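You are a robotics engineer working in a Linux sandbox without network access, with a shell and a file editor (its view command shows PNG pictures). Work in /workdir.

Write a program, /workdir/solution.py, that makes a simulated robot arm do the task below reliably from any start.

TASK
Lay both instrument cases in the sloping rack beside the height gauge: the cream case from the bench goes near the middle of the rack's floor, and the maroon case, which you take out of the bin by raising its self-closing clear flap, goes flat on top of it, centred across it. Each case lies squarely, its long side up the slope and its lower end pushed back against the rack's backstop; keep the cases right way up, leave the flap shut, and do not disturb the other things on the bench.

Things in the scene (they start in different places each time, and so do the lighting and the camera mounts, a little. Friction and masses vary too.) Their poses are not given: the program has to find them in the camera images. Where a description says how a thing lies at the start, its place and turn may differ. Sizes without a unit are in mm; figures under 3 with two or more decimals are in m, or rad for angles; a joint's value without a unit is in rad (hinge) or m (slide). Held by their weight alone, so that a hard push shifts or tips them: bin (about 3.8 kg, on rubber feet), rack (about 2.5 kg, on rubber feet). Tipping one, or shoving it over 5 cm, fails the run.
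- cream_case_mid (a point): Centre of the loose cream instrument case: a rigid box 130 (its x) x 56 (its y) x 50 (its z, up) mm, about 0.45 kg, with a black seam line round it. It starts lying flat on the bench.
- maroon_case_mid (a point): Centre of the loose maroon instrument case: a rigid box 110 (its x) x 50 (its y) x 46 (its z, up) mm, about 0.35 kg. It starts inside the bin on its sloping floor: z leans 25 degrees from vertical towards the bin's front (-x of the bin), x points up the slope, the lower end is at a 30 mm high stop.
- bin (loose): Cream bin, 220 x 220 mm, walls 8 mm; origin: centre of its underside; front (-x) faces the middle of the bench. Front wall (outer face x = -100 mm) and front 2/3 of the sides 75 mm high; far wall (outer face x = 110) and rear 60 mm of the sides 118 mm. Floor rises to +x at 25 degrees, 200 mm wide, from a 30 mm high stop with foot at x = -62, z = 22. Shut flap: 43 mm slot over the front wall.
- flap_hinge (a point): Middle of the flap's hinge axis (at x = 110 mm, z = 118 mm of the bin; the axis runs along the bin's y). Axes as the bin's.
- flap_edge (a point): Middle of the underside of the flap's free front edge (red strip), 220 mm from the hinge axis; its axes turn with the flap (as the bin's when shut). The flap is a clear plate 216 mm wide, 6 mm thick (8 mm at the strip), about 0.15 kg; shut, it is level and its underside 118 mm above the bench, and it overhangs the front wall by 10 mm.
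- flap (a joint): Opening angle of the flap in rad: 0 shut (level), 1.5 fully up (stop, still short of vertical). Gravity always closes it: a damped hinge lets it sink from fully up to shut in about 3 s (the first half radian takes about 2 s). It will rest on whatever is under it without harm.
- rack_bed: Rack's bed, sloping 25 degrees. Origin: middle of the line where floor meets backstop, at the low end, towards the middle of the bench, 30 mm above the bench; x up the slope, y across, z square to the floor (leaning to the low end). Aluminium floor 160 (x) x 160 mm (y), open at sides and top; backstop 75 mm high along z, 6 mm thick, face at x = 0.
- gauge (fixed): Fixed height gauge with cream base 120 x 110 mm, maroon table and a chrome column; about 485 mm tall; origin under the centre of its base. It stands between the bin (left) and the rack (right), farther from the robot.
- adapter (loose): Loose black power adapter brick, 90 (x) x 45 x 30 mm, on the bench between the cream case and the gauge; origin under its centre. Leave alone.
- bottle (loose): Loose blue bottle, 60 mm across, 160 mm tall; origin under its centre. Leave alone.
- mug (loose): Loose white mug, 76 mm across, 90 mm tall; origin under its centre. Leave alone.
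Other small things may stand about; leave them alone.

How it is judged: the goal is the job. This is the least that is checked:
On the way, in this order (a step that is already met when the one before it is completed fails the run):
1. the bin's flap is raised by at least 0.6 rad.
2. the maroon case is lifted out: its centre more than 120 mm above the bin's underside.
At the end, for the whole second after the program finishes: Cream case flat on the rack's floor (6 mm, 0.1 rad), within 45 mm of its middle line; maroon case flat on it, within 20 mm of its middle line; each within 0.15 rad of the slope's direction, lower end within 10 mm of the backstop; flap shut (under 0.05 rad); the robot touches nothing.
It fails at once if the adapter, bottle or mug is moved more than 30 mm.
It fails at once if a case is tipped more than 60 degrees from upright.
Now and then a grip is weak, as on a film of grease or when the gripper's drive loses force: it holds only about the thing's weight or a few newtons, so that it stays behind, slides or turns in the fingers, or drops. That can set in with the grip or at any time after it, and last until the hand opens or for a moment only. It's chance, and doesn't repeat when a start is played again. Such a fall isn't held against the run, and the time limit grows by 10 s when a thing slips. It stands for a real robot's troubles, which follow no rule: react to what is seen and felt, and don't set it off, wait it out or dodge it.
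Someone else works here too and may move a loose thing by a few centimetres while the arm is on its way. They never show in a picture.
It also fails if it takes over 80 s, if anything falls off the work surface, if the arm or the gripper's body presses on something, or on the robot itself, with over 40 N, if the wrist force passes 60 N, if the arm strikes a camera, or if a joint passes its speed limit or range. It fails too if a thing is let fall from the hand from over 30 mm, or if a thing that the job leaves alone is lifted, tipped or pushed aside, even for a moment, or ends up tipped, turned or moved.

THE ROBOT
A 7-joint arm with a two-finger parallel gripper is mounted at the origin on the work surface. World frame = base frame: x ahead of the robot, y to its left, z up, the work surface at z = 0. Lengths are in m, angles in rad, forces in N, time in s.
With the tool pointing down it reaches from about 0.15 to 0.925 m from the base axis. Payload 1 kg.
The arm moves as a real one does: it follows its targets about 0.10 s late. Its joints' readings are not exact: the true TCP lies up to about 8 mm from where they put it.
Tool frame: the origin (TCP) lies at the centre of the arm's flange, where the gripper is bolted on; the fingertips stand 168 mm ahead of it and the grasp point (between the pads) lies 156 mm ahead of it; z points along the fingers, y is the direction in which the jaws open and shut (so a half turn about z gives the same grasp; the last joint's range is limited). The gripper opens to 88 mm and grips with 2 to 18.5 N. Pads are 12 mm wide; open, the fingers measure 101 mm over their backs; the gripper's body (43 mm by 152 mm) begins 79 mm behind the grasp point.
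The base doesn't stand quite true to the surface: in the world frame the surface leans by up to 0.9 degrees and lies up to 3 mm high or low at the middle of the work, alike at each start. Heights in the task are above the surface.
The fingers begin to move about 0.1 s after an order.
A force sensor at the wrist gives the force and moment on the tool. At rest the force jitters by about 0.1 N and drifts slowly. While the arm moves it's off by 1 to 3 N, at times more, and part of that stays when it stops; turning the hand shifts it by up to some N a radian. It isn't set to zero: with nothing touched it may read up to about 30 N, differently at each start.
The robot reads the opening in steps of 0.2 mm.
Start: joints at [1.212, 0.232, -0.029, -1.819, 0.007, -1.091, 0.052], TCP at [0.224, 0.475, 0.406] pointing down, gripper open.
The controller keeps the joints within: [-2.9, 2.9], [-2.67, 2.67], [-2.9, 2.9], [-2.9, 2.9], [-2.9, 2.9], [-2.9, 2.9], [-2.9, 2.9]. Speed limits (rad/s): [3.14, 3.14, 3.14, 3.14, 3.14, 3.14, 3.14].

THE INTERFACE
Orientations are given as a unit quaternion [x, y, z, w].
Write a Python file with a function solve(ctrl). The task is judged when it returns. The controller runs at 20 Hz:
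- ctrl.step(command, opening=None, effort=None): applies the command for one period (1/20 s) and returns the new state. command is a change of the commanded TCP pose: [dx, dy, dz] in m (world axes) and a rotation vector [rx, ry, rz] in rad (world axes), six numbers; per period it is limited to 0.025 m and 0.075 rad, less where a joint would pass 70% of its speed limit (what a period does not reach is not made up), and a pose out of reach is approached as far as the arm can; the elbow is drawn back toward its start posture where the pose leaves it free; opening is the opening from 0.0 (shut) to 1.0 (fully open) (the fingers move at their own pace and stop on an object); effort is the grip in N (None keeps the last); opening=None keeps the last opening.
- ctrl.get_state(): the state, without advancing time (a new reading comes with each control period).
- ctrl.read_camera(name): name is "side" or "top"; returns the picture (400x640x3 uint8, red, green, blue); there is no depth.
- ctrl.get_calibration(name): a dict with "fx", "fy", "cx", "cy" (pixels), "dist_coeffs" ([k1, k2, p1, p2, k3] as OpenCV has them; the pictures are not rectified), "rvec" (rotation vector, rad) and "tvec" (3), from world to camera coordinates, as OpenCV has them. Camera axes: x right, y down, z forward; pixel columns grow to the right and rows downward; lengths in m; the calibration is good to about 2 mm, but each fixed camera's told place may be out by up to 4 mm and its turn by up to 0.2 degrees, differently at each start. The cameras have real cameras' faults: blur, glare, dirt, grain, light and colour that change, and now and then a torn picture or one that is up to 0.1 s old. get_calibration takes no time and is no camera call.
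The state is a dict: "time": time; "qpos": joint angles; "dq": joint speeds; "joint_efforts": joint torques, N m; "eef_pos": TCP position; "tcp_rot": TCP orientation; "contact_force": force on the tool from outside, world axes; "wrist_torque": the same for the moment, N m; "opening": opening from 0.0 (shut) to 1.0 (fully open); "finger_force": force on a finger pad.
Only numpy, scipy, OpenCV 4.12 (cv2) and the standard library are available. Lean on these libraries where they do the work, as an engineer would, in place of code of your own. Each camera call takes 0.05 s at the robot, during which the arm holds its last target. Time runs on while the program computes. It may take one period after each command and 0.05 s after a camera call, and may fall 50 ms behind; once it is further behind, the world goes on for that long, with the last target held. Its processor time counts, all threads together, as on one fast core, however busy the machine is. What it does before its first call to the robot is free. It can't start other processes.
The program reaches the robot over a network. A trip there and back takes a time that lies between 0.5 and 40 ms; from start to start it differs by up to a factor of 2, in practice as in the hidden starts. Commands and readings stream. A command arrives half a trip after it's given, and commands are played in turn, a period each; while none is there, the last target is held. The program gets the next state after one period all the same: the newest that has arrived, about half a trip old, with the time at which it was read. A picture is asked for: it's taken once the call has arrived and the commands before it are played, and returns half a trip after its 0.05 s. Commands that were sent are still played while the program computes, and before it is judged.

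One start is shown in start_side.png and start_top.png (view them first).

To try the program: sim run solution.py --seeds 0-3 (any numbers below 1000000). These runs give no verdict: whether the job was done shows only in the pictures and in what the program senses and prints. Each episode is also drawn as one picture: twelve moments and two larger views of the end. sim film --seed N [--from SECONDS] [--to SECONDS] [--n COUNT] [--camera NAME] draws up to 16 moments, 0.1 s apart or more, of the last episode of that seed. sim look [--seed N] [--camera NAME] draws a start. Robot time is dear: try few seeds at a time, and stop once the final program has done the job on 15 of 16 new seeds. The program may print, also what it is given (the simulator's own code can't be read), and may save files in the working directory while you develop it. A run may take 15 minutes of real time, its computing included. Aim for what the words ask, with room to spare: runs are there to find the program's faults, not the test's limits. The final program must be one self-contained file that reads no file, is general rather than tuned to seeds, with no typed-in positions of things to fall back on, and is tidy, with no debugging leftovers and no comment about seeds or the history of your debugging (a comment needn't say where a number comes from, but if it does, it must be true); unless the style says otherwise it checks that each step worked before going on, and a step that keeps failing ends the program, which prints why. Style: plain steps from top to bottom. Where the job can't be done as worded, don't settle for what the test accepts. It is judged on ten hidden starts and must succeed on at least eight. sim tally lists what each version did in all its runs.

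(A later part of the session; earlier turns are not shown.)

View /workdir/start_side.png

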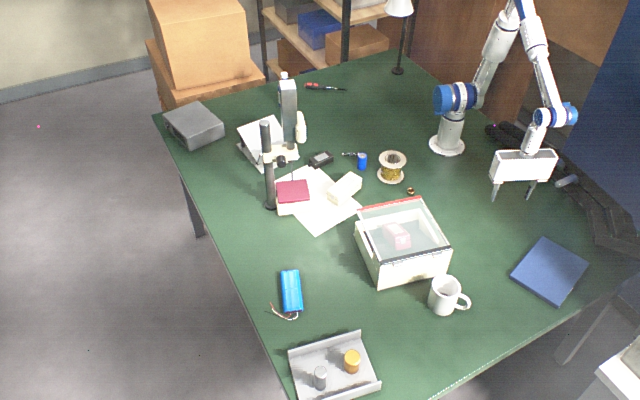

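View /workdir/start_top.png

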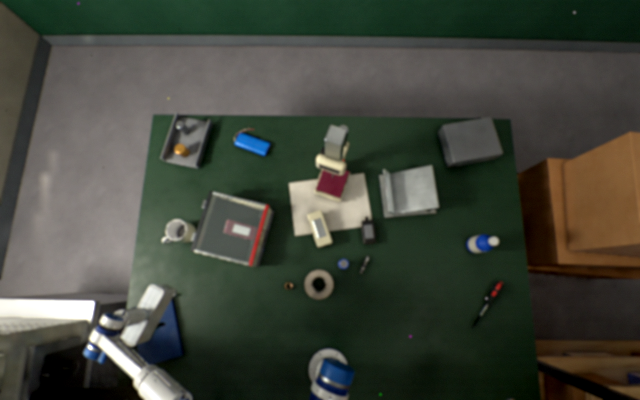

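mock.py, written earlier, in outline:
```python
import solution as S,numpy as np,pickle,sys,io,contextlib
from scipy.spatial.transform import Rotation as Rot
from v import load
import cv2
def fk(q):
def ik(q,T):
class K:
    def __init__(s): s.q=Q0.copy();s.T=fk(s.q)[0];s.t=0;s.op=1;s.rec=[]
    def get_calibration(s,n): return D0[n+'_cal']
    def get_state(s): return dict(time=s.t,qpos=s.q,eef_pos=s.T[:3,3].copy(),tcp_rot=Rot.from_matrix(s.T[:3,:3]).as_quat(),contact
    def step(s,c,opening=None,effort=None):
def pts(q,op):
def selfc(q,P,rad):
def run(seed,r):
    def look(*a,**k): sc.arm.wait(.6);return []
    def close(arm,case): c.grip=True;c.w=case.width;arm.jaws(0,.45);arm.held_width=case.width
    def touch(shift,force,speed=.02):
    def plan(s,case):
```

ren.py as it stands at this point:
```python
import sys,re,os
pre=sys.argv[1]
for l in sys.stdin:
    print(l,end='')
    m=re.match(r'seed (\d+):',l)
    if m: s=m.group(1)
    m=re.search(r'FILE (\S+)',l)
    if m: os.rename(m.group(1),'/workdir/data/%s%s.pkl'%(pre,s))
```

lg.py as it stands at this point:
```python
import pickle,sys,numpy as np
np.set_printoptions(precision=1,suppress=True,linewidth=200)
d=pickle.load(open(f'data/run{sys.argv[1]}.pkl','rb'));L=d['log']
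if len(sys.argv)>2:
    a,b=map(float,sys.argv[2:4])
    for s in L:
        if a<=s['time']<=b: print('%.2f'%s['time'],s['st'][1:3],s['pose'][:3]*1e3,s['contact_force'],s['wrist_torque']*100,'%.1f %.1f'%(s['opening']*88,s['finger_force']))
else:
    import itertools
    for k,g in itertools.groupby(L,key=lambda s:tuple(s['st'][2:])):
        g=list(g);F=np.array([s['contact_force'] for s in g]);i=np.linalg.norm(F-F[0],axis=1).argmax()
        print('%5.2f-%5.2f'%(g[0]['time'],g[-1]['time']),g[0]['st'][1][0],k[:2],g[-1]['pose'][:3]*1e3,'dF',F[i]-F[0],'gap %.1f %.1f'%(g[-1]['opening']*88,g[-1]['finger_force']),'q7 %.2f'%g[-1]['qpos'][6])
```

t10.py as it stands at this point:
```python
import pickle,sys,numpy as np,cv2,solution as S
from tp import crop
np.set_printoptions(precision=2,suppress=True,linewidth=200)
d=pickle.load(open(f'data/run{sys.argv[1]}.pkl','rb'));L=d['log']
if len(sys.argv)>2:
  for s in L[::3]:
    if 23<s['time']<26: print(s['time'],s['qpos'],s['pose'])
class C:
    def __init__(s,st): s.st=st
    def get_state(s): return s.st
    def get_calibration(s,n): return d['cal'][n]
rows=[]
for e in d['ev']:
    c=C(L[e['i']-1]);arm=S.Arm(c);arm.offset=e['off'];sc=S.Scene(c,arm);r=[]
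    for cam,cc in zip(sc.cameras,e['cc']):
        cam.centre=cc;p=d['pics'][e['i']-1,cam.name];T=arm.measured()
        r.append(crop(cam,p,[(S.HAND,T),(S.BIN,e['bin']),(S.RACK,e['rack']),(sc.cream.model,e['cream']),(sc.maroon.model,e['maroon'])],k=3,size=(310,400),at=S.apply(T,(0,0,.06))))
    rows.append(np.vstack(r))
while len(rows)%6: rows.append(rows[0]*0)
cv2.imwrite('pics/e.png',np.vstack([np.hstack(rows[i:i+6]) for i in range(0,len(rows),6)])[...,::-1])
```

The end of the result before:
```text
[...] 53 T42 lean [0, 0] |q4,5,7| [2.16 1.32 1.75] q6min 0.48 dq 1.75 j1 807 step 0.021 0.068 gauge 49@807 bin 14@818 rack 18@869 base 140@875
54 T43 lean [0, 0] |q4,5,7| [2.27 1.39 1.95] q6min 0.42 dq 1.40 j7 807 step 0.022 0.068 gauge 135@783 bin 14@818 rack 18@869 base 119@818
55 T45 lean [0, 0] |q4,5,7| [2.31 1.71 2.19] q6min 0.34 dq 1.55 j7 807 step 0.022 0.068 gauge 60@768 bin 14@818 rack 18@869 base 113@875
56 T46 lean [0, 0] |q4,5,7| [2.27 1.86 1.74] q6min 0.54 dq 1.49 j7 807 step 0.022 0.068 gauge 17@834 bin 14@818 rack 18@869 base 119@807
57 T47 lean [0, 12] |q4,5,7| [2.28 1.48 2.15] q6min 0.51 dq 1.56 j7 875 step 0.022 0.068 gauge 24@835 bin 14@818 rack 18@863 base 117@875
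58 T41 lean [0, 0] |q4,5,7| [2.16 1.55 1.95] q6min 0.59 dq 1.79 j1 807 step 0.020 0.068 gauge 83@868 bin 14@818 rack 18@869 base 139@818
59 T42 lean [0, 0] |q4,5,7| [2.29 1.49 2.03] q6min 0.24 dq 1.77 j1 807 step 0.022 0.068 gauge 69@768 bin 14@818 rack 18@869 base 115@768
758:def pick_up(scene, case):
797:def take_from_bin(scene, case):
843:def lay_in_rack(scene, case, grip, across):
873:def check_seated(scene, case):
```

```bash
cd /workdir; cat > t11.py <<'E'
from mock import *
L=pickle.load(open('data/run13.pkl','rb'))['log']
for g in(.01,.02,.03,.05,.1,.2):
    q=Q0.copy();err=[]
    for s in L:
        T=np.eye(4);T[:3,:3]=Rot.from_quat(s['tcp_rot']).as_matrix();T[:3,3]=s['eef_pos']
        E,J,_=fk(q);q=q+(np.eye(7)-np.linalg.pinv(J)@J)@(Q0-q)*g
        for _ in range(3):
            E,J,_=fk(q);q=q+np.linalg.pinv(J)@np.r_[T[:3,3]-E[:3,3],Rot.from_matrix(T[:3,:3]@E[:3,:3].T).as_rotvec()]
        err.append(q-s['qpos'])
    print(g,np.abs(err).mean(0),np.abs(err).max(0))
for s in L[::25]:
    E,J,o=fk(s['qpos']);G=E@np.linalg.inv(S.FLANGE);print(s['qpos'],S.wrist_of(G)[2],o[5][:3,1],round(S.last_joint(G),2))
E
python3 t11.py; python3 mkdbg.py; sim run dbg.py --seeds 13 | python3 ren.py run; python3 lg.py 13
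```

```text
0.01 [0.39 0.16 0.49 0.07 0.36 0.04 0.31] [0.85 0.31 0.85 0.11 0.79 0.23 0.64]
0.02 [0.39 0.16 0.49 0.07 0.35 0.04 0.31] [0.83 0.31 0.83 0.11 0.8  0.22 0.64]
0.03 [0.39 0.16 0.49 0.07 0.35 0.04 0.31] [0.81 0.31 0.81 0.11 0.8  0.21 0.65]
0.05 [0.38 0.16 0.49 0.07 0.35 0.04 0.31] [0.79 0.31 0.79 0.11 0.8  0.21 0.65]
0.1 [0.38 0.16 0.48 0.07 0.35 0.04 0.31] [0.78 0.3  0.78 0.11 0.8  0.21 0.65]
0.2 [0.38 0.16 0.48 0.07 0.35 0.04 0.31] [0.77 0.29 0.77 0.11 0.8  0.21 0.65]
[ 1.21  0.23 -0.03 -1.82  0.01 -1.09  0.05] [-0.9   0.43  0.  ] [-0.93  0.38  0.  ] 0.0
[ 0.83 -0.02 -0.43 -2.12 -0.01 -1.04  0.51] [-0.29  0.96  0.  ] [-0.4   0.92  0.  ] 0.39
[ 0.24  0.23 -0.51 -2.02  0.14 -0.92  0.52] [ 0.28  0.96 -0.  ] [ 0.34  0.94 -0.  ] 0.58
[ 0.11  0.19 -0.37 -2.04  0.09 -0.93  0.59] [0.29 0.96 0.  ] [0.3  0.96 0.  ] 0.6
[-0.33  0.   -0.5  -2.08  0.   -1.06  0.06] [ 0.81  0.59 -0.  ] [ 0.74  0.67 -0.  ] -0.04
[-0.16  0.23 -0.13 -2.15  0.04 -0.76  0.57] [0.34 0.94 0.  ] [0.32 0.95 0.  ] 0.54
[-0.19  0.35 -0.1  -2.2   0.06 -0.59  0.56] [ 0.34  0.94 -0.  ] [ 0.33  0.94 -0.  ] 0.54
[-0.21  0.43 -0.08 -2.23  0.07 -0.49  0.55] [ 0.34  0.94 -0.  ] [ 0.34  0.94 -0.  ] 0.54
[-0.2   0.28 -0.09 -2.19  0.04 -0.68  0.58] [ 0.34  0.94 -0.  ] [ 0.31  0.95 -0.  ] 0.54
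[-0.05  0.46 -0.34 -1.81 -0.38 -0.8   1.54] [-0.    0.91 -0.42] [ 0.08  0.9  -0.42] 1.63
[-0.07  0.53 -0.32 -1.85 -0.41 -0.7   1.61] [-0.08  0.9  -0.42] [ 0.03  0.91 -0.42] 1.71
[-0.11  0.59 -0.31 -1.86 -0.43 -0.62  1.62] [-0.11  0.9  -0.42] [ 0.01  0.91 -0.42] 1.75
[-0.12  0.6  -0.31 -1.86 -0.43 -0.61  1.63] [-0.12  0.9  -0.42] [ 0.01  0.91 -0.42] 1.76
[-0.09  0.61 -0.31 -1.88 -0.44 -0.61  1.65] [-0.15  0.9  -0.41] [-0.02  0.91 -0.42] 1.79
[-0.09  0.6  -0.31 -1.87 -0.44 -0.62  1.65] [-0.14  0.9  -0.41] [-0.02  0.91 -0.42] 1.78
[-0.11  0.32 -0.27 -1.87 -0.35 -0.88  1.49] [ 0.12  0.92 -0.36] [ 0.14  0.92 -0.36] 1.51
[-0.48 -0.02 -0.33 -2.12  0.04 -1.08  0.86] [0.8  0.6  0.04] [0.74 0.68 0.04] 0.76
[-0.24  0.05 -0.03 -2.51  1.76 -0.77  0.69] [ 0.74 -0.49  0.46] [ 0.74 -0.4   0.54] 0.57
[-0.13  0.46 -0.13 -2.55  2.19 -1.01  0.16] [ 0.61 -0.79  0.05] [ 0.64 -0.75  0.14] 0.05
[ 0.06  0.5  -0.17 -2.47  2.33 -0.97  0.21] [ 0.61 -0.79  0.07] [ 0.65 -0.74  0.19] 0.08
seed 13: ran (50.08 s, 1.31 s of it while the program computed)
  peaks (forces smoothed over 0.04 s; joint_speed as a share of its limit): {'wrist_N': 10.87, 'joint_speed': 0.57}; upsets: ['cream_case was moved 32 mm at 3.4 s']
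  printed:
    the cream case has been moved
    cream case: -1 mm from the backstop, 6 mm from the middle, turned 0.01 rad
    maroon case: -1 mm from the backstop, 3 mm from the middle, turned -0.02 rad
    done
    offsets [(0.9, [0, 0, 0]), (5.4, [2, 0, 3]), (8.1, [0, 0, 0]), (10.7, [2, -1, 2]), (16.3, [0, 0, 0]), (25.1, [0, 0, 0]), (27.8, [0, -4, 1]), (31.9, [0, 0, 3]), (39.3, [0, 0, 0]), (48.1, [0, 0, 0]), (48.7, [0, 0, 0])]
    FILE /workdir/data/tmp_fc578f95.pkl
seed 13 drawn, picture: /workdir/pics/film_64_13.png
1 run
 0.05- 0.20 wait (('look', 530), ('look', 944)) [224.4 474.7 249.6] dF [ 0.2  0.1 -0.1] gap 88.0 0.0 q7 0.05
 0.87- 0.87 wait (('look', 533), ('look', 944)) [224.4 474.7 249.6] dF [0. 0. 0.] gap 88.0 0.0 q7 0.05
 2.02- 4.83 move (('travel', 713), ('pick_up', 768)) [ 418.8 -125.3   96.2] dF [ 2.8  0.  -0.1] gap 80.0 0.0 q7 0.47
 4.88- 5.03 wait (('look', 530), ('look', 944)) [ 418.8 -125.3   96. ] dF [ 0.2 -0.4 -0.1] gap 80.0 0.0 q7 0.48
 5.38- 5.38 wait (('look', 533), ('look', 944)) [ 418.8 -125.3   96. ] dF [0. 0. 0.] gap 80.0 0.0 q7 0.49
 5.43- 7.33 move (('travel', 713), ('stand_back', 734)) [330.1 249.7 220. ] dF [ 1.4 -2.7 -0.8] gap 80.0 0.0 q7 1.62
 7.38- 7.53 wait (('look', 530), ('look', 944)) [330. 250. 220.] dF [-0.6  0.4 -0.5] gap 80.0 0.0 q7 1.63
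 8.10- 8.10 wait (('look', 533), ('look', 944)) [330. 250. 220.] dF [0. 0. 0.] gap 80.0 0.0 q7 1.63
 8.15-10.15 move (('travel', 713), ('pick_up', 768)) [ 401.8 -152.8   96.2] dF [-2.6 -0.3 -1.1] gap 80.0 0.0 q7 0.48
10.20-10.35 wait (('look', 530), ('look', 944)) [ 401.8 -152.8   96. ] dF [0.2 0.  0.5] gap 80.0 0.0 q7 0.49
10.71-10.71 wait (('look', 533), ('look', 944)) [ 401.8 -152.8   96. ] dF [0. 0. 0.] gap 80.0 0.0 q7 0.49
10.76-11.21 move (('pick_up', 780), ('shelve', 893)) [ 401.8 -152.8   73.2] dF [0.7 0.1 0.8] gap 80.0 0.0 q7 0.49
11.26-12.36 move (('pick_up', 781), ('shelve', 893)) [ 401.8 -152.8   31.1] dF [-0.3 -0.8 -0.8] gap 80.0 0.0 q7 0.49
12.41-12.56 load (('pick_up', 782), ('shelve', 893)) [ 401.8 -152.8   31. ] dF [-0.1 -0.3 -0. ] gap 80.0 0.0 q7 0.50
12.61-13.01 wait (('jaws', 447), ('close_on', 752)) [ 401.8 -152.8   31. ] dF [ 0.2 -0.2 -2.4] gap 55.7 18.5 q7 0.51
13.06-13.76 move (('pick_up', 784), ('shelve', 893)) [ 401.8 -152.8   70.8] dF [-0.5 -0.  -3.2] gap 55.7 18.5 q7 0.53
13.81-13.96 load (('pick_up', 787), ('shelve', 893)) [ 401.8 -152.8   71. ] dF [-0.6 -0.  -0.1] gap 55.7 18.5 q7 0.54
14.01-15.71 move (('travel', 713), ('lay_in_rack', 852)) [ 525.8 -333.9  190. ] dF [ 1.8 -1.8 -0. ] gap 55.7 18.5 q7 1.49
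15.76-15.91 wait (('look', 530), ('look', 944)) [ 525.8 -333.9  190. ] dF [-0.8  0.2  0.6] gap 55.7 18.5 q7 1.50
16.27-16.27 wait (('look', 533), ('look', 944)) [ 525.8 -333.9  190. ] dF [0. 0. 0.] gap 55.7 18.5 q7 1.50
16.32-17.12 move (('lay_in_rack', 859), ('shelve', 894)) [ 525.8 -333.9  128.9] dF [ 1.5 -0.6  2.1] gap 55.7 18.5 q7 1.56
17.17-17.32 wait (('lay_in_rack', 860), ('shelve', 894)) [ 525.8 -333.9  128.3] dF [ 0. -0.  1.] gap 55.7 18.5 q7 1.57
17.37-18.77 touch (('lay_in_rack', 863), ('shelve', 894)) [ 524.8 -348.5   96.9] dF [-0.6  5.1 11.4] gap 55.7 18.5 q7 1.59
18.82-18.82 stop (('touch', 490), ('lay_in_rack', 863)) [ 524.7 -349.1   95.8] dF [0. 0. 0.] gap 55.7 18.5 q7 1.59
18.87-19.17 move (('lay_in_rack', 865), ('shelve', 894)) [ 525.5 -346.6  101.3] dF [  1.   -4.4 -10.1] gap 55.7 18.5 q7 1.59
19.22-19.32 wait (('lay_in_rack', 866), ('shelve', 894)) [ 525.5 -346.5  101.4] dF [-0.1  0.1  0.2] gap 55.7 18.5 q7 1.59
19.37-20.32 touch (('lay_in_rack', 867), ('shelve', 894)) [ 527.  -325.    91.3] dF [ 0.  -4.8  2.7] gap 55.7 18.5 q7 1.64
20.37-20.37 stop (('touch', 490), ('lay_in_rack', 867)) [ 527.1 -323.9   90.8] dF [0. 0. 0.] gap 55.7 18.5 q7 1.64
20.42-20.67 touch (('lay_in_rack', 868), ('shelve', 894)) [ 526.7 -331.2   89.1] dF [-3.1  6.3 10.9] gap 55.7 18.5 q7 1.63
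20.72-20.72 stop (('touch', 490), ('lay_in_rack', 868)) [ 526.7 -331.6   88.2] dF [0. 0. 0.] gap 55.7 18.5 q7 1.63
20.77-21.12 wait (('jaws', 447), ('lay_in_rack', 869)) [ 526.  -330.7   90.5] dF [ 1.2 -0.7 -4.3] gap 79.7 0.0 q7 1.63
21.17-21.82 move (('lay_in_rack', 870), ('shelve', 894)) [ 526.  -330.7  150.2] dF [ 0.8  0.3 -1.2] gap 80.0 0.0 q7 1.58
21.87-24.37 move (('travel', 713), ('stand_back', 734)) [330.1 249.8 220. ] dF [-3.3  1.1  1.7] gap 80.0 0.0 q7 2.28
24.42-24.57 wait (('look', 530), ('look', 944)) [330. 250. 220.] dF [ 0.4 -0.2 -0. ] gap 80.0 0.0 q7 2.28
25.12-25.12 wait (('look', 533), ('look', 944)) [330. 250. 220.] dF [0. 0. 0.] gap 80.0 0.0 q7 2.28
25.30-27.20 move (('travel', 713), ('take_from_bin', 807)) [474.   80.1  98.6] dF [-0.5 -2.7 -0.9] gap 0.4 0.0 q7 0.45
27.25-27.40 wait (('look', 530), ('look', 944)) [474.   80.1  98.1] dF [-0.3  0.2  0.2] gap 0.4 0.0 q7 0.44
27.76-27.76 wait (('look', 533), ('look', 944)) [474.   80.1  98.1] dF [0. 0. 0.] gap 0.4 0.0 q7 0.44
27.81-28.31 move (('take_from_bin', 817), ('shelve', 893)) [480.  103.9  98.1] dF [ 0.1 -0.4 -1.5] gap 0.4 0.0 q7 0.45
28.36-29.26 touch (('take_from_bin', 818), ('shelve', 893)) [487.5 133.5  98.1] dF [-0.   0.9  0.5] gap 0.4 0.0 q7 0.47
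29.31-31.31 move (('take_from_bin', 819), ('shelve', 893)) [542.9 283.6 307.1] dF [-2.3 -1.6  0.4] gap 0.4 0.2 q7 2.02
31.36-31.51 wait (('look', 530), ('look', 944)) [543.  283.9 307.1] dF [-0.2 -0.5 -0.2] gap 11.9 0.1 q7 2.03
31.87-31.87 wait (('look', 533), ('look', 944)) [543.  283.9 307.1] dF [0. 0. 0.] gap 74.8 0.1 q7 2.03
31.92-32.32 move (('take_from_bin', 830), ('shelve', 893)) [546.5 302.5 312.1] dF [-0.6 -0.7 -0.2] gap 78.0 0.1 q7 2.06
32.37-33.32 move (('take_from_bin', 834), ('shelve', 893)) [518.9 188.6 124. ] dF [0.6 0.7 2.9] gap 78.0 0.0 q7 1.60
33.37-34.42 move (('take_from_bin', 835), ('shelve', 893)) [524.5 210.8  73.8] dF [0.4 0.7 1.4] gap 78.0 0.0 q7 1.56
34.47-34.87 wait (('jaws', 447), ('close_on', 752)) [524.5 210.9  73.7] dF [ 1.   1.5 -0.8] gap 49.8 18.5 q7 1.57
34.92-35.97 move (('take_from_bin', 838), ('shelve', 893)) [515.7 175.9 159.6] dF [-0.6 -2.6 -3.3] gap 49.8 18.5 q7 1.63
36.02-36.87 move (('take_from_bin', 839), ('shelve', 893)) [485.6  65.2 169.7] dF [-1.3  1.5  0.4] gap 49.8 18.5 q7 1.40
36.92-38.77 move (('travel', 713), ('lay_in_rack', 852)) [ 527.4 -304.6  192.6] dF [-0.7  2.8  0.9] gap 49.8 18.5 q7 1.61
38.82-38.97 wait (('look', 530), ('look', 944)) [ 527.9 -304.6  192.6] dF [-0.2  0.1  0.2] gap 49.8 18.5 q7 1.61
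39.33-39.33 wait (('look', 533), ('look', 944)) [ 527.9 -304.6  192.6] dF [0. 0. 0.] gap 49.8 18.5 q7 1.61
39.38-39.88 move (('lay_in_rack', 859), ('shelve', 894)) [ 527.9 -304.6  168.2] dF [-0.6  0.6 -0.7] gap 49.8 18.5 q7 1.63
39.92-40.08 wait (('lay_in_rack', 860), ('shelve', 894)) [ 527.9 -304.6  167.6] dF [0.3 0.2 1.4] gap 49.8 18.5 q7 1.63
40.12-41.67 touch (('lay_in_rack', 863), ('shelve', 894)) [ 526.7 -320.8  132.8] dF [-0.7  4.8  9.8] gap 49.8 18.5 q7 1.64
41.73-41.73 stop (('touch', 490), ('lay_in_rack', 863)) [ 526.7 -321.3  131.7] dF [0. 0. 0.] gap 49.8 18.5 q7 1.64
41.77-42.08 move (('lay_in_rack', 865), ('shelve', 894)) [ 527.  -319.2  136.8] dF [ 1.4 -5.4 -9.6] gap 49.8 18.5 q7 1.64
42.12-42.23 wait (('lay_in_rack', 866), ('shelve', 894)) [ 527.  -319.1  136.9] dF [ 0.3 -0.4  0.1] gap 49.8 18.5 q7 1.64
42.27-43.52 touch (('lay_in_rack', 867), ('shelve', 894)) [ 529.  -290.9  123.7] dF [-0.1 -4.6  2.5] gap 49.8 18.5 q7 1.70
43.58-43.58 stop (('touch', 490), ('lay_in_rack', 867)) [ 529.1 -289.7  123.1] dF [0. 0. 0.] gap 49.8 18.5 q7 1.70
43.62-43.88 touch (('lay_in_rack', 868), ('shelve', 894)) [ 528.4 -296.9  121.1] dF [-2.4  4.8 10.4] gap 49.8 18.5 q7 1.69
43.92-43.92 stop (('touch', 490), ('lay_in_rack', 868)) [ 528.4 -297.3  120.2] dF [0. 0. 0.] gap 49.8 18.5 q7 1.69
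43.98-44.33 wait (('jaws', 447), ('lay_in_rack', 869)) [ 528.3 -296.4  122.7] dF [ 1.4 -2.6 -6.4] gap 73.9 0.0 q7 1.69
44.38-45.02 move (('lay_in_rack', 870), ('shelve', 894)) [ 528.3 -296.4  182.4] dF [-0.8  1.  -0.1] gap 73.9 0.0 q7 1.63
45.08-47.38 move (('travel', 713), ('stand_back', 734)) [330. 250. 220.] dF [-2.  -2.2 -0.1] gap 73.9 0.0 q7 2.28
47.42-47.58 wait (('look', 530), ('look', 944)) [330. 250. 220.] dF [ 0.  -0.5 -0.1] gap 73.9 0.0 q7 2.28
48.14-48.14 wait (('look', 533), ('look', 944)) [330. 250. 220.] dF [0. 0. 0.] gap 73.9 0.0 q7 2.28
48.19-48.34 wait (('look', 530), ('look', 944)) [330.  249.8 220. ] dF [ 0.4  0.1 -0.3] gap 73.9 0.0 q7 2.28
48.70-48.70 wait (('look', 533), ('look', 944)) [330.  249.8 220. ] dF [0. 0. 0.] gap 73.9 0.0 q7 2.28
```

View /workdir/pics/film_64_13.png

```bash
cd /workdir; python3 t10.py 13; sim film --seed 13 --from 29 --to 37.5 --n 16
```

View /workdir/pics/e.png

View /workdir/pics/part_2_13.png

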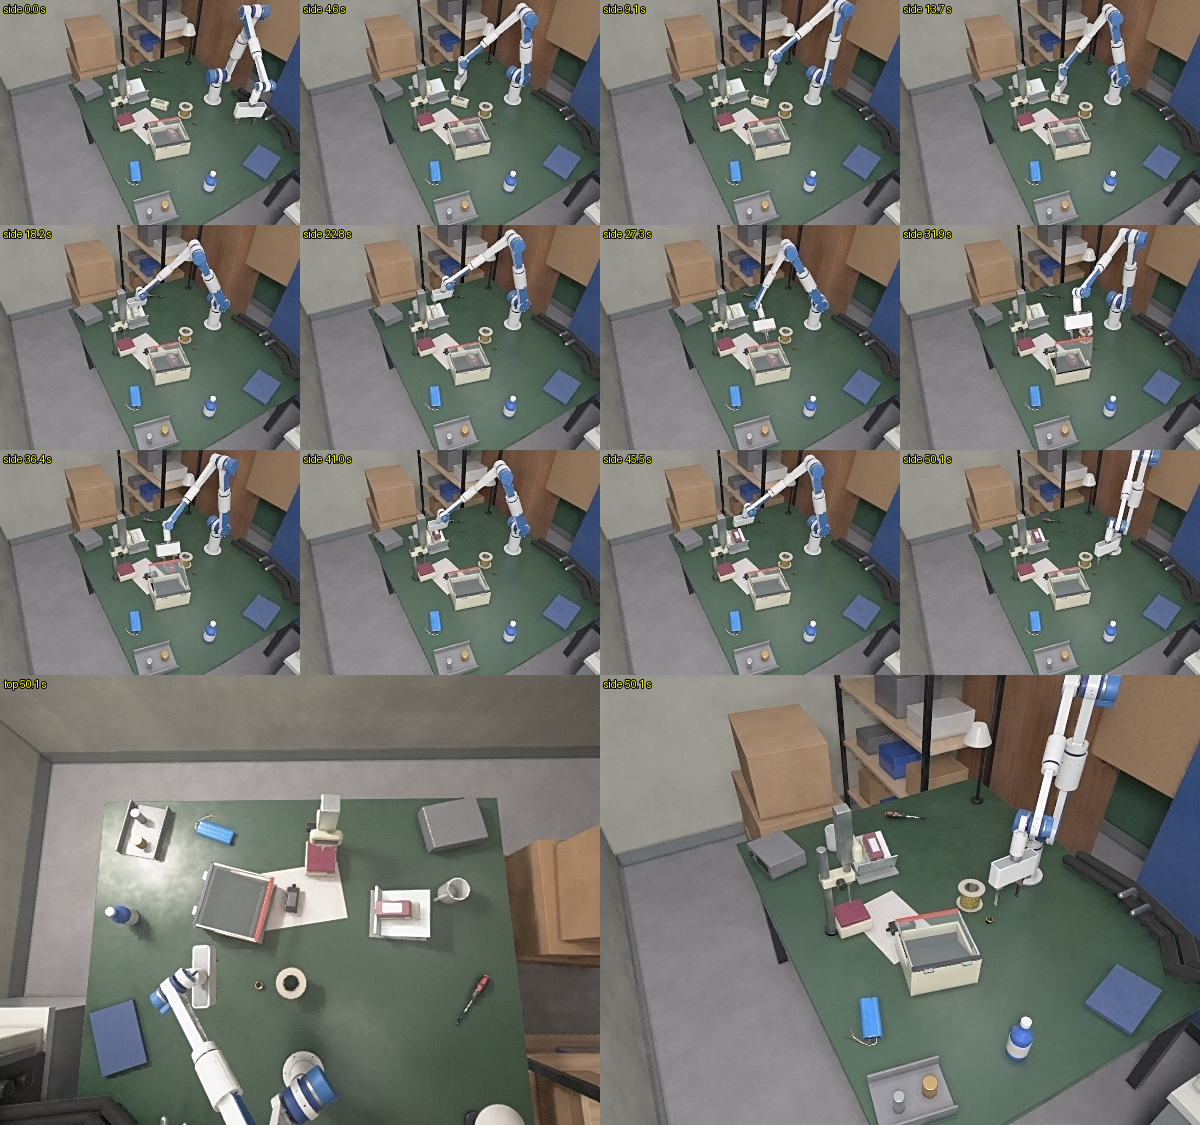

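```text
picture: /workdir/pics/part_2_13.png
Traceback (most recent call last):
  File "/workdir/t10.py", line 17, in <module>
    r.append(crop(cam,p,[(S.HAND,T),(S.BIN,e['bin']),(S.RACK,e['rack']),(sc.cream.model,e['cream']),(sc.maroon.model,e['maroon'])],k=3,size=(310,400),at=S.apply(T,(0,0,.06))))
             ~~~~^^^^^^^^^^^^^^^^^^^^^^^^^^^^^^^^^^^^^^^^^^^^^^^^^^^^^^^^^^^^^^^^^^^^^^^^^^^^^^^^^^^^^^^^^^^^^^^^^^^^^^^^^^^^^^^^^^^^^^^^^^^^^^^^^^^^^^^^^^^^^^^^^^^^^^^^^^^^^
  File "/workdir/tp.py", line 18, in crop
    for m,T in items: draw(cam,im,m,T,k,(255,0,0))
                      ~~~~^^^^^^^^^^^^^^^^^^^^^^^^
  File "/workdir/tp.py", line 13, in draw
    p,_,f,o,_=np.split(m.rows,5,axis=1);eye=(cam.centre-T[:3,3])@T[:3,:3]-p
                                                        ~^^^^^^
TypeError: 'NoneType' object is not subscriptable
```

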